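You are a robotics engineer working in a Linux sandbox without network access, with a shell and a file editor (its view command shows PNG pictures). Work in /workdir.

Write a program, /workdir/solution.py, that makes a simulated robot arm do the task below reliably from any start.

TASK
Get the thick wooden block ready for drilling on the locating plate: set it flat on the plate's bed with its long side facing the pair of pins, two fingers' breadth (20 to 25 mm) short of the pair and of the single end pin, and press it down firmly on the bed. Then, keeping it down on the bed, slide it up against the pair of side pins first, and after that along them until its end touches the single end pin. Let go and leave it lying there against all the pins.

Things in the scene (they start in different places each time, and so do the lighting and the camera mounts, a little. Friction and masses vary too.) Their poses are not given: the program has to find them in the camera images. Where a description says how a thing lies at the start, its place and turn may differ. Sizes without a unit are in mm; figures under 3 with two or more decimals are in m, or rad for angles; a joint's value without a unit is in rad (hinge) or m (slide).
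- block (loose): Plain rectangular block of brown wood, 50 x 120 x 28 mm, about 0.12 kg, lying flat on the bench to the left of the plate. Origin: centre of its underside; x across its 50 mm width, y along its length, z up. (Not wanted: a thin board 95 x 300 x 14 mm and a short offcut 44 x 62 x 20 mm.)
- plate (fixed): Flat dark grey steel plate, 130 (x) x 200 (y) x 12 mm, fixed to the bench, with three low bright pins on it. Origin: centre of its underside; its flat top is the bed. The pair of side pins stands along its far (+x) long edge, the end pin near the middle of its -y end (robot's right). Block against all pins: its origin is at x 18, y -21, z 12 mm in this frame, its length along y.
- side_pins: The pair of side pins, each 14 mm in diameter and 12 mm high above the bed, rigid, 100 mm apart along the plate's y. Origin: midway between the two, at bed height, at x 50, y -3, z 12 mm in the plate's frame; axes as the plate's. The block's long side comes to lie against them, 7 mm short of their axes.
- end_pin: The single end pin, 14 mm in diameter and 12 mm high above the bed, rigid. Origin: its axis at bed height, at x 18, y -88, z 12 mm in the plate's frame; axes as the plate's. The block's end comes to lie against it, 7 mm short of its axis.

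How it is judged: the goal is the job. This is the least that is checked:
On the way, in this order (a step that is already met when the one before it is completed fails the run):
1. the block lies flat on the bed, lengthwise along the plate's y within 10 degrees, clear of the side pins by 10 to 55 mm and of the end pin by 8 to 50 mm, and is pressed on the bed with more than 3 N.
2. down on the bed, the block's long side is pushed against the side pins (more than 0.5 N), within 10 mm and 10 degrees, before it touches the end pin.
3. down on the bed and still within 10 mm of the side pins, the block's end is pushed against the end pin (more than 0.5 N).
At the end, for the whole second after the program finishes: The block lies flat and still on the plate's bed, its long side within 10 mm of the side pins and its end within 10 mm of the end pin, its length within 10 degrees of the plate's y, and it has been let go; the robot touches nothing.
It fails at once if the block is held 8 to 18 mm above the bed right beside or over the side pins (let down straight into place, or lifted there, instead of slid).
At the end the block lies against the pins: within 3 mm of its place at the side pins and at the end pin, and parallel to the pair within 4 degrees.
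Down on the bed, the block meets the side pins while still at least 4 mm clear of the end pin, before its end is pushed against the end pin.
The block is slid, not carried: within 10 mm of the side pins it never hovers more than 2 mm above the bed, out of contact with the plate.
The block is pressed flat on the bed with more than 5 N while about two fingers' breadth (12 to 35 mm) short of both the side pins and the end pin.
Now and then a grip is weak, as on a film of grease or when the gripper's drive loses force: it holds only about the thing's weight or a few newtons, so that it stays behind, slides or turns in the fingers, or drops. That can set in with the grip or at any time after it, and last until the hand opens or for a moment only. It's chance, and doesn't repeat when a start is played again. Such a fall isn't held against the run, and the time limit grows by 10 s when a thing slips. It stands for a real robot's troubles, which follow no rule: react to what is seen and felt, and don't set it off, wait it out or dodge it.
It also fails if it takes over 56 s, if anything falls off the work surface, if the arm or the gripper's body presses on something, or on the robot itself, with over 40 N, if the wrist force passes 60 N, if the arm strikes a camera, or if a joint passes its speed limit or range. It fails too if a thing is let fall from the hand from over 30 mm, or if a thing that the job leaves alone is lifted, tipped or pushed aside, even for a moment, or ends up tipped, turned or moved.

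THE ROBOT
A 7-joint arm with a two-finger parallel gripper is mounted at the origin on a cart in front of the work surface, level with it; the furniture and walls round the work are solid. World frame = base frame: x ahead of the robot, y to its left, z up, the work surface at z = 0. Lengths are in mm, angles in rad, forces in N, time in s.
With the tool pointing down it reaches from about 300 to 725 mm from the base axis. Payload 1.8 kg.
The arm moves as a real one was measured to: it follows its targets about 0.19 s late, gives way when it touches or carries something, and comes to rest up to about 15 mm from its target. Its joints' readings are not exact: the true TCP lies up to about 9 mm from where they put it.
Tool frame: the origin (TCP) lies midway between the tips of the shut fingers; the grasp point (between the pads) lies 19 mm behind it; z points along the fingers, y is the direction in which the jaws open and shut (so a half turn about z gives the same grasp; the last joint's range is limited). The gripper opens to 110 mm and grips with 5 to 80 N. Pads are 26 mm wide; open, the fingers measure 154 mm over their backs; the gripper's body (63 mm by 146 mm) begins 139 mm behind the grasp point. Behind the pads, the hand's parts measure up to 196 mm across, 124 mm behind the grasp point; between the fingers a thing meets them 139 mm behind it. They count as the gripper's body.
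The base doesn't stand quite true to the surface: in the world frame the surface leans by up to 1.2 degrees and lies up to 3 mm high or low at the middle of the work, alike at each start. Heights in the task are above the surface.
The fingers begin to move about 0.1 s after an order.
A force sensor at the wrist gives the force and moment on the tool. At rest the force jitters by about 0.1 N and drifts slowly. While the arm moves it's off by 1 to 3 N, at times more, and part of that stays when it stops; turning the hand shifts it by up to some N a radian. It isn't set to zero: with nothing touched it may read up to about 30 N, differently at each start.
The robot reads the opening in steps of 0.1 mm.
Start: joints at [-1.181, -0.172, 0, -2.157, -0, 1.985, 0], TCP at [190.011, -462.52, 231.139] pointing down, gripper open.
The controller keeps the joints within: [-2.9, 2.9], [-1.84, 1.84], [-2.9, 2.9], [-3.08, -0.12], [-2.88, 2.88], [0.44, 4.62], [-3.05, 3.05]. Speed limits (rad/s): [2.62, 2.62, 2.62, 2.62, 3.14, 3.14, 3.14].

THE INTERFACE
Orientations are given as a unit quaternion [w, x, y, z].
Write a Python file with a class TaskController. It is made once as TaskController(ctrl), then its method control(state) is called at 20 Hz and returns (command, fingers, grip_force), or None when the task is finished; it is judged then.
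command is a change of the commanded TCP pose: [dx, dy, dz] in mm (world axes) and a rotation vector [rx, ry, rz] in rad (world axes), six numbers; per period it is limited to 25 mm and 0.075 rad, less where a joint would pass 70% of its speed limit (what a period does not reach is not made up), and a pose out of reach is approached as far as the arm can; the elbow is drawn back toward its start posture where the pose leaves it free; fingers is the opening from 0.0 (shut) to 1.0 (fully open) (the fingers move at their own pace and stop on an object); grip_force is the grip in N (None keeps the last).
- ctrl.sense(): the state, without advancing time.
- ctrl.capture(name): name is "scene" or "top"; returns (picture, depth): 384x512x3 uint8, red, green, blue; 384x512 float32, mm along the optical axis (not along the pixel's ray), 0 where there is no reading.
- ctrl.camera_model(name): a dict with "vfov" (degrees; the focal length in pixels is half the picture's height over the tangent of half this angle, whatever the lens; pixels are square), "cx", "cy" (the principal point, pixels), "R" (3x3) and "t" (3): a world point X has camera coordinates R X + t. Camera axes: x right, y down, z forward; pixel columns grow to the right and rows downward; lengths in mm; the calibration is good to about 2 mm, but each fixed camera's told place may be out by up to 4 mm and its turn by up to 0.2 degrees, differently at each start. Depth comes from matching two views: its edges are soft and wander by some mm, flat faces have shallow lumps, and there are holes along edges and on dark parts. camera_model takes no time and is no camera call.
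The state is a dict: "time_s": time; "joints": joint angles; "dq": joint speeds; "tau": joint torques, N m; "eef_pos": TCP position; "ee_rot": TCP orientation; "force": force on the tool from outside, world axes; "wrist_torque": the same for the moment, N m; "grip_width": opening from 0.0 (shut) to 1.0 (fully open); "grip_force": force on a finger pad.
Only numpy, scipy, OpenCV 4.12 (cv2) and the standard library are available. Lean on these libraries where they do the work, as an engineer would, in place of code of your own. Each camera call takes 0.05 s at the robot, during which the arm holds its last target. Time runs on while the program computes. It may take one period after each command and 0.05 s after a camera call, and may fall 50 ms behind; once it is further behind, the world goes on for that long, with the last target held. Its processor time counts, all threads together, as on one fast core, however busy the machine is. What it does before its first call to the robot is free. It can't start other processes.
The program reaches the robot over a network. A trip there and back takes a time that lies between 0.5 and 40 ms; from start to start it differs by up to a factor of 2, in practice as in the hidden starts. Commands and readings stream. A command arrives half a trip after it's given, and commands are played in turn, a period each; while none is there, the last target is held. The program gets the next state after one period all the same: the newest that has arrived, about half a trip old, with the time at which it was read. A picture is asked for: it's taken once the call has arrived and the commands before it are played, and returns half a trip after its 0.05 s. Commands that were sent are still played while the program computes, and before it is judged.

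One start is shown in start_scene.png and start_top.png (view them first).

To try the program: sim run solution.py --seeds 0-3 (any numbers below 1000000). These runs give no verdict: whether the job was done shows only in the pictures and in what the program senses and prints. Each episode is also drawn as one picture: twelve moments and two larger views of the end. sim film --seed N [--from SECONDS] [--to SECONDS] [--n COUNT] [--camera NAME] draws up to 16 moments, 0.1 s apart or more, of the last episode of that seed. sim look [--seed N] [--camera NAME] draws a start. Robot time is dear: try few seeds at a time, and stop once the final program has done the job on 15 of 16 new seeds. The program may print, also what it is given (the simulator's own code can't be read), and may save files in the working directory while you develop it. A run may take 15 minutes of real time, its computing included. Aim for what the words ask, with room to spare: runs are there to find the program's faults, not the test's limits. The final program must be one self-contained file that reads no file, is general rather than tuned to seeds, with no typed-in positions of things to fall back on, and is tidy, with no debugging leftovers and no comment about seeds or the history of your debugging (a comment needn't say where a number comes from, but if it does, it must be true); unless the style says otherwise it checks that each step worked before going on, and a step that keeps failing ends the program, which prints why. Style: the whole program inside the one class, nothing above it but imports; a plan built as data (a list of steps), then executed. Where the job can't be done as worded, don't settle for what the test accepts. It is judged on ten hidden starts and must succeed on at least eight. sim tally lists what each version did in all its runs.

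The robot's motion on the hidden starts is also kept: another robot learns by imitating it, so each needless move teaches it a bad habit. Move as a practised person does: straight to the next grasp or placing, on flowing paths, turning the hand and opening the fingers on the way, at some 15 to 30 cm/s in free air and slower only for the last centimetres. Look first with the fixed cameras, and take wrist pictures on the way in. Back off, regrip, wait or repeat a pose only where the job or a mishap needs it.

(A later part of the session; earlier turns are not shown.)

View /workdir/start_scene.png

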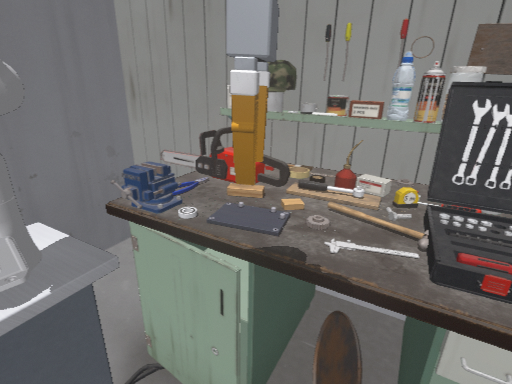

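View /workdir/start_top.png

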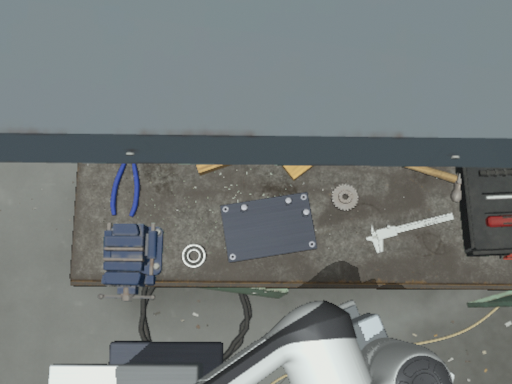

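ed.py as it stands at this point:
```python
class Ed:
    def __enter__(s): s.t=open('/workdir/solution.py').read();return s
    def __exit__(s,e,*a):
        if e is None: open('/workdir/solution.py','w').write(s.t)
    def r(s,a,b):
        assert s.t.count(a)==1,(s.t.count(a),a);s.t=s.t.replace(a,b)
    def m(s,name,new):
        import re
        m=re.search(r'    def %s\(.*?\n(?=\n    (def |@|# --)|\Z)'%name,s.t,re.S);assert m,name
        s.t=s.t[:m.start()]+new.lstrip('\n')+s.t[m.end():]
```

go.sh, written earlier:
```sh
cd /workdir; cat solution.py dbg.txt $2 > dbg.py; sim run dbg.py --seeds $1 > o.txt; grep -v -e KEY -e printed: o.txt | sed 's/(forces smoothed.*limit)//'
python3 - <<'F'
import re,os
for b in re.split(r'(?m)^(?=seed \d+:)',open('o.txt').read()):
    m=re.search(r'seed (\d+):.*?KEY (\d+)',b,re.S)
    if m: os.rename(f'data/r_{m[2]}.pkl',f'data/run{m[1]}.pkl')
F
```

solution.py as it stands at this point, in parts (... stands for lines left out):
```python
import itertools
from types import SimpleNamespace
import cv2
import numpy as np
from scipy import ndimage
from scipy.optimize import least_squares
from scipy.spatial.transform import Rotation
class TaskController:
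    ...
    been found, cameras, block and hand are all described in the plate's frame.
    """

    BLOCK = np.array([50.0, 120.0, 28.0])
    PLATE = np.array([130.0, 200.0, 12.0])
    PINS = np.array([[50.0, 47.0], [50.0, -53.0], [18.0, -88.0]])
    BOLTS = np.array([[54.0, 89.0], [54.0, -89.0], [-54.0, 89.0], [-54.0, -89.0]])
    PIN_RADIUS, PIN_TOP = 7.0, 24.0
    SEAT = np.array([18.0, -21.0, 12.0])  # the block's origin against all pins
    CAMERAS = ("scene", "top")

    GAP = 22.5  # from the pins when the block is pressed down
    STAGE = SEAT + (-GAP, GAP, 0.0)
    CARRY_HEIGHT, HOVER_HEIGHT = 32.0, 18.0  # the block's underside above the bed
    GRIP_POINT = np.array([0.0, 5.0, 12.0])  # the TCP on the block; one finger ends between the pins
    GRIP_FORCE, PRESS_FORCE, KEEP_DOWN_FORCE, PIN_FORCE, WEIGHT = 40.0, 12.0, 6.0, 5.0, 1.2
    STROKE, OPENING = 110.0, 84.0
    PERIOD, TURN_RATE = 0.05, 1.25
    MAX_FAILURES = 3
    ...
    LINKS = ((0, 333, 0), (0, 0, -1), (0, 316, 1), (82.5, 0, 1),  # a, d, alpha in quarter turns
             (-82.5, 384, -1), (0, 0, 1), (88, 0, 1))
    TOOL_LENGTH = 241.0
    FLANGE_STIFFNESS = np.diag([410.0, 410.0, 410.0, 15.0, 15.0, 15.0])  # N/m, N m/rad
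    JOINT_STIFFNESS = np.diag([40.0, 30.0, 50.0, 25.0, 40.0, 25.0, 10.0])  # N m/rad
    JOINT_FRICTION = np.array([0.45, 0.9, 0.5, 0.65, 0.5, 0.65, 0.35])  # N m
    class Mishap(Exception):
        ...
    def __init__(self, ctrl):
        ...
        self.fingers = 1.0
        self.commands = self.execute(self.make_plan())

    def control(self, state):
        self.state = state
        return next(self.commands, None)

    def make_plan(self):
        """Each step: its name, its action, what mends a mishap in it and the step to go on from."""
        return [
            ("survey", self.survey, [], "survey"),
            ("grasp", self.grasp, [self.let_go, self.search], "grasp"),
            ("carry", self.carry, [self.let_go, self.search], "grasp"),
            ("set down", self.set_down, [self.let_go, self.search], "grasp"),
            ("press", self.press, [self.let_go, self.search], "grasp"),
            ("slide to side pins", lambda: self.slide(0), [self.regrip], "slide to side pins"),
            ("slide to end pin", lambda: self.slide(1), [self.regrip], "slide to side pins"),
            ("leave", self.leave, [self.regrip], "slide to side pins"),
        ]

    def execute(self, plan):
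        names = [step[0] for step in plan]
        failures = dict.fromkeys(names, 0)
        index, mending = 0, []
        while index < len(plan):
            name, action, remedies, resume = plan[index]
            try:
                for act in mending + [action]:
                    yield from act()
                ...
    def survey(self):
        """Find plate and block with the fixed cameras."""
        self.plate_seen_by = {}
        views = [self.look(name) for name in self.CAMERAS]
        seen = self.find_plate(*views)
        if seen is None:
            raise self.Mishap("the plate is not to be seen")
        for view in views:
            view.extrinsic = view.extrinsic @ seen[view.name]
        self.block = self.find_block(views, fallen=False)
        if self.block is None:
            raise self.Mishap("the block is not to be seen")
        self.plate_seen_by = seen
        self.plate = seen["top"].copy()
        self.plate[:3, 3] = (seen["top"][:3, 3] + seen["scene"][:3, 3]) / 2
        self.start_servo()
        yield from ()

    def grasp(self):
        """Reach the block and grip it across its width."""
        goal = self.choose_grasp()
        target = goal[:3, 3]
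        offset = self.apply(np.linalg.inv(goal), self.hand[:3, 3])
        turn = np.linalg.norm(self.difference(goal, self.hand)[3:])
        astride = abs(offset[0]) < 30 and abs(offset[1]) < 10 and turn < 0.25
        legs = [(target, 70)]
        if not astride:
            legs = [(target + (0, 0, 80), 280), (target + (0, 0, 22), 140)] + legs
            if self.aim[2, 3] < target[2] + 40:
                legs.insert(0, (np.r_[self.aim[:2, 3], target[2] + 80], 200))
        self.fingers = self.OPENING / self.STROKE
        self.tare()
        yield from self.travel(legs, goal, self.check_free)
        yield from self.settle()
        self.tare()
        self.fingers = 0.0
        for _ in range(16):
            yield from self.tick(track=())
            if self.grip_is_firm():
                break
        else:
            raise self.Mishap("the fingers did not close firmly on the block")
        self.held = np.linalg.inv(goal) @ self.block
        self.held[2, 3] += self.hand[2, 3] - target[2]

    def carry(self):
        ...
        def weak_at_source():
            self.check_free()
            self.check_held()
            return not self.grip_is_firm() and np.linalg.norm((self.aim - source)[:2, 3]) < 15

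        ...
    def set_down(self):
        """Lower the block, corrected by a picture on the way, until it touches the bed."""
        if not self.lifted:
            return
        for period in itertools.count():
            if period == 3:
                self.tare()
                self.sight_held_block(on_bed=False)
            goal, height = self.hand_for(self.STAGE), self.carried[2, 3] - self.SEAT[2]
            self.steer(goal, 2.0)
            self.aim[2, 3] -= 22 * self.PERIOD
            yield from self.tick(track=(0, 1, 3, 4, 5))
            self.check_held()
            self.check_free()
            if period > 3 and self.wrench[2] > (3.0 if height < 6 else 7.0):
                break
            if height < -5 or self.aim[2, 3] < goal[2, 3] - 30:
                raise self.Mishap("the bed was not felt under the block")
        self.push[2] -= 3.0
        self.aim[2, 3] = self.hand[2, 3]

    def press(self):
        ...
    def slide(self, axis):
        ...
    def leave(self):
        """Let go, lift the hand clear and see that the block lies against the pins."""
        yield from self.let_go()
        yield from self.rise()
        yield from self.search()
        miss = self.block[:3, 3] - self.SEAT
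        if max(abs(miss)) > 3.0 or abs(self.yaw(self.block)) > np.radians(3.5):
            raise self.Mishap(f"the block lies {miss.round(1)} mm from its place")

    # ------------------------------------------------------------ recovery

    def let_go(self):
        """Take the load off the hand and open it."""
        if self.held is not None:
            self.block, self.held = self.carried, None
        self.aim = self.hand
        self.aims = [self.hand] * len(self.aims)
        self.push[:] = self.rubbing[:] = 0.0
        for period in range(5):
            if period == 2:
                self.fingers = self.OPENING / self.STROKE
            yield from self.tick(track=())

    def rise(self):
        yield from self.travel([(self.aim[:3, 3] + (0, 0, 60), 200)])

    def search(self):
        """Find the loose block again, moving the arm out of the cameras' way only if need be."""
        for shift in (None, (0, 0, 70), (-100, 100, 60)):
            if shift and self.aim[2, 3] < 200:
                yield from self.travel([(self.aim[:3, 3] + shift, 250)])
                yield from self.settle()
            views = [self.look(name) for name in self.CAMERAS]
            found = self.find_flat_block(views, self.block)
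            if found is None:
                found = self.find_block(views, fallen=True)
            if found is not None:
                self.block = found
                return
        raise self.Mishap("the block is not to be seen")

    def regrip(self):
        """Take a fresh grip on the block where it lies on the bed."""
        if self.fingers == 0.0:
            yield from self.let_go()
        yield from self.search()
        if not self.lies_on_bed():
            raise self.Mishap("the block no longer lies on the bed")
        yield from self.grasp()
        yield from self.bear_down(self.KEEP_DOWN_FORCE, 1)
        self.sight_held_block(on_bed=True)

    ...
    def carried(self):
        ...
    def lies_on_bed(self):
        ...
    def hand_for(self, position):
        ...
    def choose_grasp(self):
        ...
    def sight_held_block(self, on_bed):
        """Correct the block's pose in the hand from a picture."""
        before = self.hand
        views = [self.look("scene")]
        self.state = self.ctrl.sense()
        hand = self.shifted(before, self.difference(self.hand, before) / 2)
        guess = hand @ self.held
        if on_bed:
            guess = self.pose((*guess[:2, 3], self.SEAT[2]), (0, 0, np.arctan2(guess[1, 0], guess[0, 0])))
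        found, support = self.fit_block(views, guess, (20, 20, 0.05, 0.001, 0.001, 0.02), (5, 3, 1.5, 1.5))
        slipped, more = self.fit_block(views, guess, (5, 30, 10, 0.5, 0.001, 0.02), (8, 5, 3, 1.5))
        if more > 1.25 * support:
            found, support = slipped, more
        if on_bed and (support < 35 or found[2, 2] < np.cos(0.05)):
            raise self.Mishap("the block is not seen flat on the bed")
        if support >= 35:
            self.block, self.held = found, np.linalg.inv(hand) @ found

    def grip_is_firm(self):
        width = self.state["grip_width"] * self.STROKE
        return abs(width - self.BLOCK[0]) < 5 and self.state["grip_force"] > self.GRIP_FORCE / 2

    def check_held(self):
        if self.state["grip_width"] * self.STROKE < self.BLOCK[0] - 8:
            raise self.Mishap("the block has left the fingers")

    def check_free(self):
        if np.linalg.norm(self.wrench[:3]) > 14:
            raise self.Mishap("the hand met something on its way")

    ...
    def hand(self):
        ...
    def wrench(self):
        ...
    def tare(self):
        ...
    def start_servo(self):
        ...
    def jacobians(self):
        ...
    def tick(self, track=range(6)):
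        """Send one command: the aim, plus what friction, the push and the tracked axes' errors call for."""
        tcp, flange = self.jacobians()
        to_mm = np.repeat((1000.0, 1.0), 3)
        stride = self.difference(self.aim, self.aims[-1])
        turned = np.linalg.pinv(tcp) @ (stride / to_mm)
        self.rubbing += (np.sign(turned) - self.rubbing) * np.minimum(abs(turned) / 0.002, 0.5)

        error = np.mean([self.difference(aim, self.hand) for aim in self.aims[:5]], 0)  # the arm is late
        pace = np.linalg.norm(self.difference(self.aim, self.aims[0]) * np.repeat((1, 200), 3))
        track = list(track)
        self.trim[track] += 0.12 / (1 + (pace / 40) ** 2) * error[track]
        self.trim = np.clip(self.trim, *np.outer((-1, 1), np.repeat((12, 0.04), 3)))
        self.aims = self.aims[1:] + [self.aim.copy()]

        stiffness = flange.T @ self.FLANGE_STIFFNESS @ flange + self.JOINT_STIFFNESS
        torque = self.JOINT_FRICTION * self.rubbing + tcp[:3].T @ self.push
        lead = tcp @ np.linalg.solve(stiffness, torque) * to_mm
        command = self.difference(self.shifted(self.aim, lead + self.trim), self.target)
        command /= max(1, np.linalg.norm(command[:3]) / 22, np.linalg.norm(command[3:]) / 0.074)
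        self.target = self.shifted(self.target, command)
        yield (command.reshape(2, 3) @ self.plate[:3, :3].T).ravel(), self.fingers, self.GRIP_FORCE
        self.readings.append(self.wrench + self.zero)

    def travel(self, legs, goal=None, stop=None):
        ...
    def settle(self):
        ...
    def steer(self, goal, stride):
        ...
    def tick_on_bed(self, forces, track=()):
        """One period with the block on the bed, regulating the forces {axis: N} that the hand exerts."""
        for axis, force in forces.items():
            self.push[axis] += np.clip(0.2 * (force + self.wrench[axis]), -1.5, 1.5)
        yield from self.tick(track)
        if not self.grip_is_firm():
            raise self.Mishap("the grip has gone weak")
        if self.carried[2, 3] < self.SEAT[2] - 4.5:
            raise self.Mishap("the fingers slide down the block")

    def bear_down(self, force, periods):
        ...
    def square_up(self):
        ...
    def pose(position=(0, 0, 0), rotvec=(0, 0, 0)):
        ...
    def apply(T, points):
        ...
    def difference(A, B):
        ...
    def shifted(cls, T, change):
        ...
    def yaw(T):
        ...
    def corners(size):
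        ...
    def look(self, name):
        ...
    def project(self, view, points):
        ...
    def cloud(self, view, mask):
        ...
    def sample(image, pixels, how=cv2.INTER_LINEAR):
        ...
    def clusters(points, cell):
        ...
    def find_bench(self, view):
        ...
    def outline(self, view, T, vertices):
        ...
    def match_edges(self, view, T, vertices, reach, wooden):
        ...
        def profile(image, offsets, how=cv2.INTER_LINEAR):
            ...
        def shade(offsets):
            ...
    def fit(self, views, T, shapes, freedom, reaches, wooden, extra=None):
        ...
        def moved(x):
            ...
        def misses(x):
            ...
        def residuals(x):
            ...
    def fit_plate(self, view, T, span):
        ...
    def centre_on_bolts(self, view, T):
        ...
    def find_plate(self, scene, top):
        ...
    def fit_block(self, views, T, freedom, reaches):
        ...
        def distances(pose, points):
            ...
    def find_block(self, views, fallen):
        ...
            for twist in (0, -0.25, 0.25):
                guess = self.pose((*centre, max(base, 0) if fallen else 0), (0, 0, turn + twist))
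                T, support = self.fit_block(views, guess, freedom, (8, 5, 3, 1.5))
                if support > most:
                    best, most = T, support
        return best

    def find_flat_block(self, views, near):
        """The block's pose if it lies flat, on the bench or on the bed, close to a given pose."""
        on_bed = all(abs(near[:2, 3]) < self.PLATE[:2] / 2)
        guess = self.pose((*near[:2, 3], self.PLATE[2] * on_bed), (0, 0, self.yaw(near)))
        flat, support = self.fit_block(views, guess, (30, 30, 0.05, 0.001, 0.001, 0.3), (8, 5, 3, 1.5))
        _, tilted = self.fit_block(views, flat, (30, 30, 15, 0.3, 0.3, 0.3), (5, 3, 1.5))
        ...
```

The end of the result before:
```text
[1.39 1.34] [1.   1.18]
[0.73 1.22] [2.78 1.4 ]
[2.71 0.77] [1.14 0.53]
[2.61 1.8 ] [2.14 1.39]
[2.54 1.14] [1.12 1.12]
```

```bash
cd /workdir; python3 - <<'E'
from ed import Ed
with Ed() as e:
    a=e.t.index("    def centre_on_bolts");b=e.t.index("    def find_plate");e.t=e.t[:a]+e.t[b:]
    e.r('''        return {"scene": self.centre_on_bolts(scene, self.fit_plate(scene, best, 1e-4)[0]), "top": T}
''','''        best = self.fit_plate(scene, best, 1e-4)[0] @ self.pose((0, 0, self.SLANT_BIAS))
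        return {"scene": best, "top": T}
''')
    e.r('''    CAMERAS = ("scene", "top")
''','''    CAMERAS = ("scene", "top")
    SLANT_BIAS = 0.85  # seen aslant, the plate's edges put its bed about this much too low
''')
    e.r("        self.plate_seen_by = seen\n","        self.block[2, 3] = 0.0\n        self.plate_seen_by = seen\n")
    e.r("        self.push[2] = self.WEIGHT\n","        self.push[2] = self.WEIGHT\n        self.held[2, 3] += 0.7  # the hand sags under the load\n")
    e.r("self.trim = np.zeros(6)  # integral of the tracking error","self.trim = np.array([0, 0, 2.0, 0, 0, 0])  # integral of the tracking error")
    e.r("< 1.6 and","< 1.9 and")
    e.r("for _ in range(50):","for period in range(40):")
    e.r("1.5 * miss[:2] / max(np.linalg.norm(miss[:2]), 1.0)","(2.0 + 0.1 * period) * miss[:2] / max(np.linalg.norm(miss[:2]), 1.5)")
    e.r("max(abs(miss[:2])) < 1.0 and","max(abs(miss[:2])) < 1.3 and")
    e.r("        self.push[2] -= 3.0\n        self.aim[2, 3] = self.hand[2, 3]\n","        self.push[2] -= 4.0\n        self.aim[2, 3] = self.hand[2, 3]\n")
    e.r("self.bear_down(4.0, 1)","self.bear_down(3.0, 1)")
E
bash go.sh 6-11
```

```bash
cd /workdir; bash go.sh 0
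```

```text
seed 6: ran (12.72 s, 0.49 s of it while the program computed)
  peaks : {'wrist_N': 10.61, 'joint_speed': 0.18}
       0.00 survey blk [ 80.2 201.8   0.    0.    0.   40. ] hand [-281.4  -85.4  235.8] F [-6.6 14.6  1.6] M*10 [ 4.5  2.5 -4.5]
       3.97 grasp  blk [ 80.6 200.5   0.   -0.2  -0.3  40.1] hand [ 77.4 204.4  11.1] F [0.5 0.7 0.9] M*10 [ 0.8  0.5 -0.1]
       6.17 carry  blk [-7.5  2.7 29.7  0.1 -0.3  0.2] hand [-7.5  7.7 41.6] F [ 1.2 -0.4 -1.4] M*10 [-0.1 -0.6  2.5]
          sight False [-7.   3.5 27.   0.1 -0.4  0. ] -> [-8.3  3.8 26.8  0.1 -0.4 -1.1] [86, 85]
       7.18 set    blk [-4.3  2.1 12.1  0.1  0.1 -0.1] hand [-2.9  6.9 23.9] F [-0.9  1.4  9.1] M*10 [ 4.9  6.2 -0.2]
          sight True [-3.8  1.6 12.2  0.1  0.2 -0. ] -> [-3.4  1.6 12.  -0.   0.  -0.2] [86, 86]
       7.94 press  blk [-3.5  1.7 11.7  0.1  0.  -0.2] hand [-2.4  6.6 23.7] F [-1.1  0.6 12.3] M*10 [1.4 7.3 0.3]
       8.89 side   blk [18.8  1.  11.9  0.4  0.   0.1] hand [19.9  5.8 23.9] F [-5.2  0.4  6.5] M*10 [-0.4 18.7  1.4]
      10.04 end    blk [ 19.2 -21.6  12.1   0.3   0.1  -0.7] hand [ 20.3 -16.8  24.2] F [-4.8  6.2  5.4] M*10 [18.3 18.6 -0.7]
      TRAVEL [ 22.7 -23.4]
          search [ 18.9 -21.1  12.   -0.    0.   -1.1] [107, 107]
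      11.24 leave  blk [ 18.9 -21.1  12.   -0.    0.   -1.1] hand [ 25.5 -19.1  86.9] F [-0.2 -0.3  2.5] M*10 [-0.2  0.6  0.2]
    The block lies against all three pins.
seed 7: ran (16.72 s, 0.33 s of it while the program computed)
  peaks : {'wrist_N': 12.17, 'joint_speed': 0.22}
       0.00 survey blk [ 98.3 274.7   0.    0.    0.   18. ] hand [-228.6  -88.9  239.5] F [  4.3 -10.    1.2] M*10 [-2.4 -1.1 -1. ]
       3.87 grasp  blk [ 97.9 274.1   0.   -0.3  -0.2  18.2] hand [ 96.4 278.9  10.5] F [-0.6  0.4  0.6] M*10 [ 1.5  0.7 -0.2]
       6.47 carry  blk [-6.7  3.2 28.8  0.1 -0.3  0.2] hand [-6.7  8.2 40. ] F [ 0.3 -0.3 -0.9] M*10 [-0.3  0.1  0.3]
          sight False [-6.1  4.  26.9  0.2 -0.3  0.2] -> [-9.   3.6 26.8  0.2 -0.3 -0.3] [82, 81]
       7.62 set    blk [-3.7  1.8 11.9  0.   0.1 -0.2] hand [-0.6  7.3 23.1] F [-0.2  0.7  3.3] M*10 [1.8 1.9 0. ]
          sight True [-3.6  1.8 11.8  0.   0.2 -0.3] -> [-2.6  2.6 12.  -0.  -0.  -0.2] [72, 72]
          sight True [-4.2  0.4 11.9  0.   0.  -0.4] -> [-4.3  0.1 12.  -0.  -0.  -0.3] [74, 75]
    8.4 s, press: the fingers slide down the block
          search [-5.5 -1.5 12.  -0.  -0.  -0. ] [75, 71]
      10.03 grasp  blk [-4.2 -1.8 12.   0.2  0.2 -0.2] hand [-4.2  3.1 23.6] F [ 0.4  0.2 -0.8] M*10 [ 0.4 -0.7 -0. ]
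      10.03 carry  blk [-4.2 -1.8 12.   0.2  0.2 -0.2] hand [-4.2  3.1 23.6] F [ 0.4  0.2 -0.8] M*10 [ 0.4 -0.7 -0. ]
      10.03 set    blk [-4.2 -1.8 12.   0.2  0.2 -0.2] hand [-4.2  3.1 23.6] F [ 0.4  0.2 -0.8] M*10 [ 0.4 -0.7 -0. ]
          sight True [-4.7 -1.5 11.8  0.2  0.1 -0.2] -> [-6.7 -1.3 12.  -0.  -0.  -0.2] [78, 76]
          sight True [-4.6  1.6 11.9  0.1  0.1  0.1] -> [-4.4  2.  12.  -0.  -0.   0.2] [77, 77]
      11.56 press  blk [-3.2  4.3 11.7  0.1 -0.   0.4] hand [-0.8  9.4 23. ] F [ 1.6  0.6 12.2] M*10 [ 2.7 -2.9 -0.1]
      12.76 side   blk [18.2  0.6 12.   0.4  0.1 -0.1] hand [20.6  5.6 23.4] F [-5.1  0.7  5.8] M*10 [ 1.4 18.1  0.5]
      14.01 end    blk [ 18.7 -21.9  12.3   0.3   0.2  -0.9] hand [ 21.2 -16.9  23.6] F [-5.   6.7  5.7] M*10 [22.2 19.5 -0.4]
      TRAVEL [ 22.  -26.3]
          search [ 18.4 -21.1  12.   -0.    0.   -0.8] [109, 107]
      15.21 leave  blk [ 18.4 -21.1  12.   -0.    0.   -0.8] hand [ 23.8 -18.9  87.5] F [ 0.2 -0.1  0.5] M*10 [-0.1  0.4 -0.1]
    The block lies against all three pins.
seed 8: ran (12.26 s, 0.33 s of it while the program computed)
  peaks : {'wrist_N': 10.71, 'joint_speed': 0.16}
       0.00 survey blk [104.1 177.3   0.    0.    0.   35.1] hand [-248.6  -60.8  237.4] F [0.  0.7 9.4] M*10 [ 1.5 -0.5 -0. ]
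       3.62 grasp  blk [104.9 177.3  -0.    0.1  -0.1  35.2] hand [102.  181.4  10. ] F [1.3 0.9 2.5] M*10 [ 5.7 -3.4 -0.3]
       5.77 carry  blk [-7.4  2.3 30.1  0.1 -0.3  0.1] hand [-7.4  7.3 40.8] F [-1.   0.7 -1.8] M*10 [-0.6 -1.1  0.3]
          sight False [-7.3  2.8 26.6  0.2 -0.4 -0.1] -> [-7.6  4.3 26.3  0.2 -0.4 -0.5] [89, 87]
       6.78 set    blk [-4.   1.9 12.  -0.   0.  -0.1] hand [-3.4  5.4 22.7] F [-0.4  0.6  3.4] M*10 [ 1.   2.5 -0.1]
          sight True [-3.7  1.5 12.  -0.1  0.1 -0.1] -> [-3.5  1.4 12.   0.  -0.  -0.2] [85, 87]
       7.45 press  blk [-3.5  1.4 11.8  0.   0.  -0.2] hand [-3.2  4.9 22.5] F [-0.6  1.5 12.2] M*10 [4.7 6.6 0.2]
       8.45 side   blk [18.9  0.4 12.   0.2  0.3  0. ] hand [19.1  3.8 22.7] F [-5.4  0.1  5.8] M*10 [-1.6 19.4  1.3]
       9.55 end    blk [ 19.1 -20.9  12.1   0.3   0.3  -0.5] hand [ 19.4 -17.5  22.9] F [-4.6  6.2  5.4] M*10 [17.9 17.3 -0.4]
      TRAVEL [ 22.6 -22.4]
          search [ 18.6 -20.8  12.   -0.   -0.   -0.8] [109, 109]
      10.75 leave  blk [ 18.6 -20.8  12.   -0.   -0.   -0.8] hand [ 25.  -19.2  85.6] F [0.4 0.2 2.5] M*10 [ 0.1  0.4 -0. ]
    The block lies against all three pins.
seed 9: ran (13.75 s, 0.52 s of it while the program computed)
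  peaks : {'wrist_N': 10.95, 'joint_speed': 0.48}
       0.00 survey blk [ 42.3 181.2   0.    0.    0.  -61.6] hand [-314.7  -29.1  235.4] F [-6.4 -3.3 -8.2] M*10 [-1.2  0.3  0.8]
       3.83 grasp  blk [ 42.6 180.6   0.   -0.2   0.1 -61.6] hand [ 47.  183.1  10.9] F [-0.2 -0.1  3. ] M*10 [0.8 2.1 0.1]
       5.88 carry  blk [-3.8  3.2 30.5  0.4  0.2 -0.2] hand [-3.8  8.1 42.2] F [ 1.3  0.6 -1.2] M*10 [-1.4 -0.1  1.6]
          sight False [-4.2  4.6 27.6  0.6  0.1  0.1] -> [-7.2 11.  27.5  0.6  0.  -0.2] [84, 85]
       6.99 set    blk [-5.   0.2 13.1 -0.3 -0.2  0.1] hand [-2.  -1.2 24.8] F [-0.7  0.1  3.4] M*10 [ 1.6  2.2 -0.2]
          sight True [-5.   0.2 13.1 -0.3 -0.2  0.1] -> [-2.2  1.  12.  -0.   0.   0.6] [85, 85]
          sight True [-3.9  0.3 11.9 -0.3 -0.3  0.7] -> [-4.   0.3 12.  -0.   0.   1. ] [85, 85]
       8.72 press  blk [-5.2  1.  11.5 -0.1 -0.2  1. ] hand [-4.9 -1.  24.1] F [ 1.6 -0.7 11.9] M*10 [-0.3 -3.6  0.5]
       9.92 side   blk [19.9  2.2 11.8 -0.4 -0.2  0.3] hand [20.2  0.3 24.4] F [-5.8  0.8  6.2] M*10 [ 6.2 20.6  0.3]
      11.07 end    blk [ 20.4 -21.3  12.2  -0.3   0.1  -0.8] hand [ 20.5 -23.3  24.8] F [-5.3  6.6  6.2] M*10 [23.7 19.7 -0.6]
      TRAVEL [ 25.5 -22.3]
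          search [ 18.5 -20.7  12.    0.    0.   -0.5] [99, 99]
      12.27 leave  blk [ 18.5 -20.7  12.    0.    0.   -0.5] hand [ 23.5 -26.   88.1] F [-0.1 -0.4  2.2] M*10 [ 0.8 -0.1  0. ]
    The block lies against all three pins.
seed 10: ran (14.3 s, 0.28 s of it while the program computed)
  peaks : {'wrist_N': 11.04, 'joint_speed': 0.32}
       0.00 survey blk [ 41.  224.7   0.   -0.   -0.  -14.3] hand [-292.1 -169.9  234.9] F [ 1.1 19.8 11. ] M*10 [-3.2  4.1 -7. ]
       3.95 grasp  blk [ 41.7 223.7   0.   -0.4   0.1 -14.2] hand [ 42.9 228.6   9.8] F [-1.7  0.5  2.2] M*10 [ 1.5  4.3 -0.4]
       6.20 carry  blk [-7.5  1.4 30.1  0.1 -0.3  0.1] hand [-7.5  6.3 40.5] F [-0.6 -0.6 -1.4] M*10 [-0.6  1.1 -1.2]
          sight False [-7.4  1.6 27.2  0.1 -0.3  0.2] -> [-13.4   4.8  27.    0.1  -0.3  -0.2] [64, 63]
       7.22 set    blk [-3.1  3.3 12.5  0.   0.1  0.1] hand [ 3.1  5.2 23. ] F [-0.7  0.7  3.5] M*10 [ 0.9  3.8 -0.3]
          sight True [-2.9  3.1 12.6 -0.   0.1  0.1] -> [-1.3  3.9 12.  -0.   0.   0.3] [70, 70]
          sight True [-3.9  0.4 12.  -0.1 -0.1 -0.2] -> [-4.2  0.2 12.  -0.  -0.  -0. ] [71, 71]
       9.20 press  blk [-5.4  0.1 11.6  0.  -0.1 -0.1] hand [-0.7  0.8 22.7] F [ 1.7 -0.6 12.2] M*10 [-1.8 -2.  -0. ]
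      10.35 side   blk [18.8  3.7 12.  -0.   0.2  0. ] hand [23.4  4.4 23.1] F [-5.4  1.4  5.6] M*10 [ 4.4 20.2 -2.3]
      11.60 end    blk [ 19.3 -21.4  12.2   0.    0.3  -1. ] hand [ 23.8 -20.8  23.3] F [-4.9  6.9  6.1] M*10 [22.3 20.1 -0.6]
      TRAVEL [ 24.6 -21.6]
          search [ 17.9 -21.5  12.    0.    0.   -0.5] [76, 77]
      12.80 leave  blk [ 17.9 -21.5  12.    0.    0.   -0.5] hand [ 27.4 -21.6  86.1] F [0.6 0.3 2.3] M*10 [ 0.3  0.3 -0.2]
    The block lies against all three pins.
seed 11: ran (13.02 s, 0.41 s of it while the program computed)
  peaks : {'wrist_N': 10.21, 'joint_speed': 0.18}
       0.00 survey blk [ 67.1 255.5   0.    0.   -0.   59.7] hand [-238.3 -123.7  236.5] F [-9.7  3.7 -6.6] M*10 [ 0.3  0.1 -0.4]
       3.93 grasp  blk [ 68.  255.1   0.   -0.1  -0.3  59.9] hand [ 63.7 257.7  10.2] F [-1.9  0.6  1.2] M*10 [ 1.3  3.4 -0.5]
       6.33 carry  blk [-8.2  1.4 30.9 -0.  -0.3  0.1] hand [-8.1  6.4 41.7] F [-0.6 -0.4 -2.2] M*10 [ 0.  -0.9 -1.1]
          sight False [-7.4  3.1 27.3  0.1 -0.4 -0. ] -> [-14.5  -2.7  27.    0.1  -0.3  -0.2] [81, 79]
       7.46 set    blk [-2.8  2.  11.6  0.2  0.2 -0.3] hand [ 4.7 13.2 22.5] F [0.1 0.3 3.9] M*10 [ 1.5  1.4 -0.2]
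          sight True [-2.8  1.8 11.6  0.2  0.3 -0.4] -> [-3.5  1.4 12.  -0.  -0.  -0.2] [75, 77]
       8.12 press  blk [-3.6  1.4 11.7  0.1  0.  -0.2] hand [ 4.7 13.  22.2] F [-0.3  0.4 12.5] M*10 [1.5 4.4 0.5]
       9.18 side   blk [19.2  1.6 12.   0.3 -0.1 -0.4] hand [27.6 13.  22.5] F [-5.4  0.6  6.8] M*10 [ 0.7 17.2 -0.2]
      10.32 end    blk [ 19.6 -21.4  12.1   0.4   0.   -1.1] hand [ 28.1 -10.1  22.6] F [-4.9  6.3  5.9] M*10 [18.6 17.7 -1. ]
      TRAVEL [ 23.4 -23.1]
          search [ 18.8 -21.2  12.   -0.    0.   -0.6] [102, 98]
      11.53 leave  blk [ 18.8 -21.2  12.   -0.    0.   -0.6] hand [ 33.2 -12.   85.5] F [-0.3  0.1  2.8] M*10 [-0.3  0.5 -0.1]
    The block lies against all three pins.
seed 6 drawn, picture: /workdir/pics/film_32_6.png
seed 7 drawn, picture: /workdir/pics/film_32_7.png
seed 8 drawn, picture: /workdir/pics/film_32_8.png
seed 9 drawn, picture: /workdir/pics/film_32_9.png
seed 10 drawn, picture: /workdir/pics/film_32_10.png
seed 11 drawn, picture: /workdir/pics/film_32_11.png
6 run
```

```text
seed 0: ran (12.77 s, 0.29 s of it while the program computed)
  peaks : {'wrist_N': 11.28, 'joint_speed': 0.29}
       0.00 survey blk [177.9 136.2   0.   -0.    0.   79.5] hand [-231.5 -154.9  233.9] F [  6.   10.7 -19. ] M*10 [ 3.5 -0.2  1. ]
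       3.85 grasp  blk [178.5 134.8  -0.    0.1  -0.4  79.4] hand [173.6 135.8  11.3] F [-0.3  0.5  1.8] M*10 [ 2.9  1.  -0.1]
       6.15 carry  blk [-6.7  1.2 31.4  0.1 -0.1  0.5] hand [-6.7  6.2 43.5] F [ 3.8  0.3 -0.9] M*10 [ 1.9 -0.8  0.8]
          sight False [-5.8  2.1 28.4  0.1 -0.2  0.2] -> [-8.7  3.  28.1  0.1 -0.1 -0.4] [85, 84]
       7.17 set    blk [-4.9  2.7 12.3 -0.   0.  -0.3] hand [-1.7  7.  24.3] F [-0.2  1.1  3.1] M*10 [1.  0.3 0.1]
          sight True [-4.5  2.3 12.1 -0.1  0.1 -0.3] -> [-4.1  2.3 12.  -0.  -0.  -0.2] [82, 82]
       7.83 press  blk [-4.1  2.2 11.7  0.   0.  -0.2] hand [-1.2  6.3 23.8] F [-1.6  1.7 12.3] M*10 [4.4 3.7 0.9]
       8.88 side   blk [18.8  1.1 12.   0.2  0.1 -0.4] hand [21.6  5.2 24.1] F [-5.8  0.1  6.4] M*10 [-1.  18.9 -0.1]
      10.08 end    blk [ 19.2 -21.1  12.2   0.2   0.1  -1.1] hand [ 22.1 -17.   24.3] F [-5.2  7.1  5.9] M*10 [22.2 17.9 -0.7]
      TRAVEL [ 23.3 -23.4]
          search [ 17.9 -20.8  12.   -0.    0.   -0.9] [103, 101]
      11.28 leave  blk [ 17.9 -20.8  12.   -0.    0.   -0.9] hand [ 26.9 -18.5  86.9] F [-0.2  0.1  2. ] M*10 [0.1 0.5 0.1]
    The block lies against all three pins.
seed 0 drawn, picture: /workdir/pics/film_33_0.png
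1 run
```

```bash
cd /workdir; python3 - <<'E'
from ed import Ed
with Ed() as e:
    e.r("    PIN_RADIUS, PIN_TOP = 7.0, 24.0\n","    PIN_TOP = 24.0\n")
    e.r("+= 0.7  #","+= 1.0  #")
    e.m('make_plan','''
    def make_plan(self):
        """Each step: its name, its action, what mends a mishap in it and the step to go on from."""
        find_again = [self.let_go, self.search]
        grip_again = find_again + [self.regrip]
        return [
            ("survey", self.survey, [], "survey"),
            ("grasp", self.grasp, find_again, "grasp"),
            ("carry", self.carry, find_again, "grasp"),
            ("set down", self.set_down, find_again, "grasp"),
            ("check gaps", self.check_gaps, find_again, "grasp"),
            ("press", lambda: self.bear_down(self.PRESS_FORCE, 6), find_again, "grasp"),
            ("slide to side pins", lambda: self.slide(0), grip_again, "slide to side pins"),
            ("slide to end pin", lambda: self.slide(1), grip_again, "slide to side pins"),
            ("leave", self.leave, grip_again, "slide to side pins"),
        ]
''')
    e.m('press','''
    def check_gaps(self):
        """See that the block lies two fingers short of the pins; nudge it there if it does not."""
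        yield from self.bear_down(3.0, 1)
        for _ in range(4):
            self.sight_held_block(on_bed=True)
            if max(abs(self.block[:2, 3] - self.STAGE[:2])) < 1.9 and abs(self.yaw(self.block)) < 0.04:
                return
            goal, effort = self.hand_for(self.STAGE), 2.0
            for _ in range(50):
                before = self.hand
                miss = self.difference(goal, before)
                if max(abs(miss[:2])) < 1.2 and abs(miss[5]) < 0.02:
                    break
                self.steer(goal, 1.5)
                self.push[:2] = effort * miss[:2] / max(np.linalg.norm(miss[:2]), 1.5)
                yield from self.tick_on_bed({2: -3.0}, track=(5,))
                effort += 0.15 * (np.linalg.norm((self.hand - before)[:2, 3]) < 0.1)
            self.push[:2] = self.rubbing[:] = 0.0
        raise self.Mishap("the block does not come to lie two fingers short of the pins")
''')
    e.r('''            self.check_free()
            if period > 3 and self.wrench[2] > (3.0 if height < 6 else 7.0):
                break
''','''            if period > 3 and self.wrench[2] > (3.0 if height < 6 else 7.0):
                break
            self.check_free()
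''')
    e.r("> 3.0 or abs(self.yaw(self.block)) > np.radians(3.5)","> 2.3 or abs(self.yaw(self.block)) > np.radians(3)")
    e.r("self.SEAT[2] - 4.5","self.SEAT[2] - 3.0")
    e.r("found[2, 2] < np.cos(0.05))","found[2, 2] < np.cos(0.05) or found[2, 3] > self.SEAT[2] + 4)")
    e.m('let_go','''
    def let_go(self):
        """Take the load off the hand and open it."""
        if self.held is not None:
            self.block, self.held = self.carried, None
        dropped = self.fingers_are_empty()
        if not dropped:
            self.aim = self.hand
            self.aims = [self.hand] * len(self.aims)
        self.push[:] = self.rubbing[:] = 0.0
        for period in range(9 if dropped else 5):
            if period == 2:
                self.fingers = self.OPENING / self.STROKE
            yield from self.tick(track=())
''')
    e.r('''    def check_held(self):
        if self.state["grip_width"] * self.STROKE < self.BLOCK[0] - 8:
''','''    def fingers_are_empty(self):
        return self.state["grip_width"] * self.STROKE < self.BLOCK[0] - 8

    def check_held(self):
        if self.fingers_are_empty():
''')
    e.r('''            found = self.find_flat_block(views, self.block)
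            if found is None:
                found = self.find_block(views, fallen=True)
            if found is not None:
                self.block = found
''','''            found = self.find_block(views, last_seen=self.block)
            if found is not None:
                self.block = self.lay_flat(views, found)
''')
    e.r("self.find_block(views, fallen=False)","self.find_block(views)")
    e.r('''        if self.fingers == 0.0:
            yield from self.let_go()
        yield from self.search()
''','')
    e.m('find_block','''
    def find_block(self, views, last_seen=None):
        """The block's pose, or None. Once it has been handled, it need not lie flat on the bench."""
        points = np.vstack([self.cloud(v, cv2.erode(v.wood.view(np.uint8), np.ones((3, 3))) > 0)
                            for v in views])
        points = points[(points[:, 2] > 15) & (points[:, 2] < 80) & (np.hypot(*points[:, :2].T) < 450)]
        handled = last_seen is not None
        guesses = [self.resting(last_seen)] if handled else []
        for cluster in self.clusters(points, 6.0):
            centre, sides, angle = cv2.minAreaRect(cluster[:, :2].astype(np.float32))
            base = max(np.percentile(cluster[:, 2], 80) - self.BLOCK[2], 0) if handled else 0
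            turn = np.radians(angle + 90 * (sides[0] > sides[1]))
            if 65 < max(sides) < 200:
                guesses += [self.pose((*centre, base), (0, 0, turn + twist)) for twist in (0, -0.25, 0.25)]
        freedom = (40, 40, 15, 0.3, 0.3, 0.5) if handled else (40, 40, 0.7, 0.002, 0.002, 0.5)
        best, most = None, 42
        for guess in guesses:
            T, support = self.fit_block(views, guess, freedom, (8, 5, 3, 1.5))
            score = support * self.filled(views[0], T) ** 2
            if score > most:
                best, most = T, score
        return best

    def filled(self, view, T):
        """Share of the block's outline that is filled by wood, or by the fingers before it."""
        pixels = self.project(view, self.apply(T, self.corners(self.BLOCK - 4) + (0, 0, 2)))[0]
        mask = np.zeros(view.wood.shape, np.uint8)
        cv2.fillConvexPoly(mask, cv2.convexHull(pixels.round().astype(np.int32)), 1)
        return cv2.mean((view.wood | view.vivid).view(np.uint8), mask)[0]

    def resting(self, T):
        """The flat pose on the bed or the bench beneath a pose of the block."""
        over_bed = all(abs(T[:2, 3]) < self.PLATE[:2] / 2)
        return self.pose((*T[:2, 3], self.PLATE[2] * over_bed), (0, 0, self.yaw(T)))
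''')
    e.m('find_flat_block','''
    def lay_flat(self, views, T):
        """The block's pose as lying flat, if that explains the pictures about as well as T."""
        flat, support = self.fit_block(views, self.resting(T), (30, 30, 0.05, 0.001, 0.001, 0.3), (5, 3, 1.5))
        tilted, more = self.fit_block(views, T, (30, 30, 15, 0.3, 0.3, 0.3), (1.5,))
        return flat if support >= 0.88 * more else tilted
''')
    e.r('''        track = list(track)
        self.trim[track] += 0.12 / (1 + (pace / 40) ** 2) * error[track]
        self.trim = np.clip(self.trim, *np.outer((-1, 1), np.repeat((12, 0.04), 3)))
''','''        error *= np.isin(range(6), track) / (1 + (pace / 40) ** 2)
        self.trim = np.clip(self.trim + 0.1 * error, *np.outer((-1, 1), np.repeat((12, 0.04), 3)))
''')
    e.r("lead + self.trim)","lead + self.trim + 0.5 * error)")
    e.r('''np.linalg.inv(goal), self.hand[:3, 3])
        turn = np.linalg.norm(self.difference(goal, self.hand)[3:])''','''np.linalg.inv(goal), self.aim[:3, 3])
        turn = np.linalg.norm(self.difference(goal, self.aim)[3:])''')
E
cat > drop.txt <<'E'

Dbg = TaskController
class TaskController(Dbg):
    n=0
    def control(s,st):
        if 0<s.n<7: st=dict(st,grip_width=.44,grip_force=40.)
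        r=super().control(st)
        lim=(150,115,80)[int(abs(s.ctrl.camera_model('top')['t'][0])*1000)%3]
        if r and s.tag=='carry' and (s.n or np.hypot(*s.hand[:2,3])<lim+25) and s.n<7:
            s.n+=1
            if s.n<5: return r[0],.52,r[2]
        return r
E
bash go.sh 12-15 drop.txt
```

```text
seed 12: ran (18.18 s, 0.66 s of it while the program computed)
  peaks : {'wrist_N': 10.5, 'joint_speed': 0.2}
       0.00 survey blk [ 91.5 256.1   0.   -0.    0.   79.8] hand [-224.9 -139.   239.9] F [ 2.5 15.  -3.9] M*10 [-6.9  2.6  5.4]
       3.89 grasp  blk [ 92.7 254.2   0.   -0.   -0.4  79.8] hand [ 87.8 255.1  11.5] F [0.3 0.4 2.5] M*10 [3.  1.3 0.1]
    5.7 s, carry: the block has left the fingers
          search [  5.6 103.2  11.4  -6.9  -5.5  37.5] [53, 78, 80, 79, 50, 79]
       8.81 grasp  blk [  4.6 103.9  11.3  -6.8   0.1  37.6] hand [  0.8 108.8  21.3] F [-1.2  0.7  0.7] M*10 [ 0.8  1.1 -0.2]
      10.41 carry  blk [-5.7 -0.7 27.1 -0.1 -0.3  0. ] hand [-5.6  4.3 38.8] F [-0.2  0.4 -1.3] M*10 [-1.2 -2.1  1.1]
          sight False [-5.   2.  25.3  0.  -0.4 -0.1] -> [-4.9  2.6 25.3  0.  -0.4  0.3] [61, 61]
      11.38 set    blk [-3.4  1.7 14.2  0.  -0.   0.1] hand [-3.1  6.2 25.9] F [-1.2  0.6  5.7] M*10 [3.9 2.8 0.3]
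          sight True [-3.3  1.7 14.2  0.   0.   0.1] -> [-0.6  3.  12.   0.  -0.   0.1] [60, 68]
          sight True [-4.4  1.1 12.1  0.1 -0.  -0.3] -> [-4.3  1.7 12.   0.  -0.  -0.1] [65, 68]
      12.11 check  blk [-3.8  2.4 12.   0.   0.  -0.1] hand [-5.8  5.7 26. ] F [-0.3 -0.6  2.5] M*10 [-1.   0.6 -0.1]
      12.81 press  blk [-2.9  4.7 11.4  0.2  0.   0.1] hand [-4.9  8.  25.4] F [-0.1  0.6 12.1] M*10 [ 3.  -2.5  0.4]
      14.06 side   blk [23.4  1.5 11.6  0.1  0.6 -0.1] hand [21.3  4.8 25.6] F [-5.8 -0.2  5.6] M*10 [ 0.7 18.4  0.6]
      15.26 end    blk [ 23.9 -19.   11.7   0.2   0.6  -0.7] hand [ 21.8 -15.7  25.7] F [-5.2  7.1  5.6] M*10 [24.9 16.3 -0.3]
      TRAVEL [ 26.7 -23.7]
          search [ 18.7 -20.9  12.   -0.    0.   -0.8] [105, 105, 105, 106, 74, 19, 55, 25, 21, 21, 107, 106]
      16.46 leave  blk [ 18.7 -20.9  12.   -0.    0.   -0.8] hand [ 26.3 -16.6  89.4] F [0.  0.2 2.3] M*10 [-0.6  0.8 -0.2]
    The block lies against all three pins.
seed 13: ran (17.13 s, 0.78 s of it while the program computed)
  peaks : {'wrist_N': 12.17, 'joint_speed': 0.51}
       0.00 survey blk [  9.2 213.    0.    0.    0.  -84.6] hand [-312.4 -160.2  236.7] F [-5.1 25.2  7. ] M*10 [ 2.   1.  -2.2]
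       3.98 grasp  blk [ 10.6 211.5   0.   -0.1   0.3 -84.6] hand [ 15.6 212.1  11.7] F [-0.6  0.8  2.3] M*10 [ 5.4  1.1 -0.3]
    5.6 s, carry: the block has left the fingers
          search [ -5.  108.4  10.2   8.   -5.2 -32.6] [34, 53, 53, 53, 27, 23, 22, 31, 53]
       8.63 grasp  blk [ -3.9 108.1  10.2  -8.1  -0.1 -32.8] hand [ -0.3 113.7  21.3] F [-0.9  0.1  2.7] M*10 [-0.2  3.2 -0.4]
      10.23 carry  blk [-6.2  2.3 28.1 -0.  -0.2  0.3] hand [-6.1  7.3 41.1] F [ 0.9  0.4 -1.2] M*10 [-2.3  0.6  3.8]
          sight False [-4.2  6.1 25.7  0.2 -0.2  0.5] -> [-9.5  7.9 25.8  0.1 -0.1  0.2] [62, 63]
      11.35 set    blk [-4.9  2.4 11.5  0.   0.  -0. ] hand [ 0.5  5.3 24.5] F [-0.6  0.4  3.3] M*10 [ 1.3  2.4 -0.1]
          sight True [-4.9  2.4 11.5  0.   0.  -0. ] -> [-3.8  2.7 12.   0.  -0.  -0.2] [70, 70]
      11.47 check  blk [-3.8  2.7 12.  -0.  -0.  -0.2] hand [ 0.5  5.3 24.4] F [-0.8  0.2  3.9] M*10 [ 1.1  2.4 -0.2]
      12.12 press  blk [-4.9  3.2  9.3  0.1 -0.2 -0.2] hand [-0.5  5.8 21.7] F [-1.   0.4 13.6] M*10 [ 3.5  4.6 -0.2]
      13.12 side   blk [18.2  1.4  9.6  0.  -0.3  0. ] hand [22.5  4.  22. ] F [-5.4  0.1  6.4] M*10 [ 1.3 17.4 -0.4]
      14.32 end    blk [ 18.5 -21.4   9.8   0.   -0.2  -0.7] hand [ 22.9 -18.9  22.2] F [-5.2  6.6  5.7] M*10 [23.2 16.7 -0.5]
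      TRAVEL [ 23.4 -24.6]
          search [ 18.2 -21.6  12.    0.   -0.    0.3] [108, 108, 109, 108, 23, 20, 19, 109, 107]
      15.52 leave  blk [ 18.2 -21.6  12.    0.   -0.    0.3] hand [ 27.2 -20.8  85.6] F [-0.4 -0.1  2.4] M*10 [-0.5  0.6 -0. ]
    The block lies against all three pins.
seed 14: ran (16.91 s, 0.87 s of it while the program computed)
  peaks : {'wrist_N': 10.52, 'joint_speed': 0.48}
       0.00 survey blk [ 47.3 205.3   0.    0.    0.  -63. ] hand [-316.7  -44.7  235.2] F [ 7.9  4.4 -3.3] M*10 [-0.7  1.2 -0.1]
       3.86 grasp  blk [ 47.8 203.6   0.   -0.2   0.1 -63.2] hand [ 52.3 205.9  10.9] F [-1.1  1.8  5.4] M*10 [ 6.7  2.1 -0. ]
    5.6 s, carry: the block has left the fingers
          search [-11.6  75.7  12.   -0.   -0.   -6.8] [50, 86, 86, 87, 24, 8, 41, 89, 87]
       8.57 grasp  blk [-12.4  76.   12.   -0.   -0.1  -6.7] hand [-11.8  81.   23.8] F [-1.7  0.2  2.8] M*10 [-0.4  4.5 -0.3]
       9.97 carry  blk [-7.9 -0.5 26.3  0.1 -0.5  0.1] hand [-7.8  4.5 39.1] F [-0.1 -0.6 -1.9] M*10 [-0.2 -0.2 -0.2]
          sight False [-7.1  0.1 23.7  0.1 -0.5  0.1] -> [-10.8   0.5  23.9   0.1  -0.4   0.6] [82, 82]
      10.98 set    blk [-4.   2.7 11.3  0.  -0.   0.1] hand [ 0.4  7.  24.1] F [-0.3  2.4 11.9] M*10 [8.9 4.3 0.2]
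          sight True [-3.7  2.5 11.4 -0.  -0.   0.1] -> [-4.6  1.8 12.  -0.  -0.   0.6] [82, 83]
      11.10 check  blk [-4.5  1.8 12.  -0.   0.   0.6] hand [ 0.7  6.7 24.2] F [-0.4  0.5  3.4] M*10 [1.3 1.3 0. ]
      11.70 press  blk [-4.7  2.  11.6  0.  -0.   0.6] hand [ 0.6  6.8 23.9] F [-0.7  1.4 12.2] M*10 [5.  5.3 0.1]
      12.80 side   blk [17.4  1.2 11.8  0.2 -0.1 -0.1] hand [22.7  5.9 24.1] F [-5.8  0.9  6.1] M*10 [ 1.7 21.3 -2.3]
      14.00 end    blk [ 18.1 -21.4  12.1   0.3   0.   -1.4] hand [ 23.5 -16.8  24.3] F [-4.9  6.5  5.9] M*10 [21.3 18.7 -0.3]
      TRAVEL [ 22.9 -23.6]
          search [ 17.3 -20.7  12.    0.   -0.    0.2] [98, 99, 98, 99, 28, 7, 38, 98, 100]
      15.20 leave  blk [ 17.3 -20.7  12.    0.   -0.    0.2] hand [ 27.6 -18.6  87.6] F [-0.4  0.4  2.9] M*10 [-0.   0.4  0. ]
    The block lies against all three pins.
seed 15: ran (20.21 s, 1.02 s of it while the program computed)
  peaks : {'wrist_N': 10.49, 'joint_speed': 0.49}
       0.00 survey blk [  0.8 252.2   0.    0.   -0.  -56.3] hand [-254.1 -129.   238.9] F [-2.1 -2.6  5.3] M*10 [-0. -2. -1.]
       3.77 grasp  blk [  1.  251.3   0.   -0.2   0.1 -56.5] hand [  5.2 254.1  10.5] F [-1.4  0.5  4.1] M*10 [ 1.5  2.5 -0. ]
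    5.3 s, carry: the block has left the fingers
          search [ -5.6 122.6   9.3   6.7  -2.1 -26.1] [59, 60, 59, 50, 88, 87, 109, 26, 38, 70, 13, 59]
       8.46 grasp  blk [ -5.  122.4   9.3  -6.6  -0.  -26.3] hand [ -2.2 128.   20.4] F [-1.6  0.1  1.9] M*10 [ 0.1  3.4 -0.4]
    9.4 s, carry: the grip is too weak to lift the block
          search [-10.9 123.4   9.2   8.6  -0.5 -26.1] [112, 112, 112, 113, 79, 112]
      10.90 grasp  blk [-11.4 124.3   9.2  -8.5  -0.1 -26.1] hand [ -8.4 130.4  20.5] F [0.5 0.3 0.2] M*10 [ 1.2 -2.   0. ]
      12.60 carry  blk [-3.   1.5 27.5 -0.4  0.2  0.3] hand [-3.1  6.6 40.7] F [-0.2  0.1 -1.8] M*10 [-2.4  0.8 -0.2]
          sight False [-1.9  4.7 26.1 -0.2  0.1  0.5] -> [-6.8  5.8 26.1 -0.2  0.1 -0.3] [78, 78]
      13.62 set    blk [-7.6  4.7 14.4  0.2 -0.5 -0.2] hand [-2.9  8.2 27.5] F [-0.6  0.2  3.2] M*10 [-0.6  2.1 -0.4]
          sight True [-7.1  4.4 14.3  0.2 -0.4 -0.2] -> [-2.5  7.4 12.  -0.   0.   0.1] [79, 80]
          sight True [-5.   1.4 12.1 -0.   0.1  0.1] -> [-5.   1.2 12.  -0.   0.   0.4] [80, 80]
      14.16 check  blk [-5.5  0.3 12.  -0.   0.   0.4] hand [-5.6 -0.  27.5] F [0.2 0.1 2.8] M*10 [-0.6 -0.1  0.1]
      14.76 press  blk [-6.3 -0.2 11.   0.1 -0.1  0.4] hand [-6.4 -0.6 26.5] F [-0.5 -1.1 11.8] M*10 [-5.1  4.6  0.2]
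      15.96 side   blk [20.5  3.  11.3  0.4 -0.2  0.4] hand [20.5  2.6 26.7] F [-5.5 -0.   5.9] M*10 [-0.8 19.8 -2. ]
      17.26 end    blk [ 21.8 -18.7  11.7   0.4  -0.2  -1.5] hand [ 21.7 -19.1  27.1] F [-5.3  7.3  5.9] M*10 [22.4 19.5 -0.6]
      TRAVEL [ 28.2 -18.5]
          search [ 17.9 -21.   12.   -0.    0.    0.1] [99, 101, 100, 100, 91, 8, 71, 34, 15, 71, 101, 100]
      18.46 leave  blk [ 17.9 -21.   12.   -0.    0.    0.1] hand [ 25.7 -19.2  91. ] F [-0.2 -0.3  2.7] M*10 [-0.9  0.2 -0. ]
    The block lies against all three pins.
seed 12 drawn, picture: /workdir/pics/film_37_12.png
seed 13 drawn, picture: /workdir/pics/film_37_13.png
seed 14 drawn, picture: /workdir/pics/film_37_14.png
seed 15 drawn, picture: /workdir/pics/film_37_15.png
4 run
```

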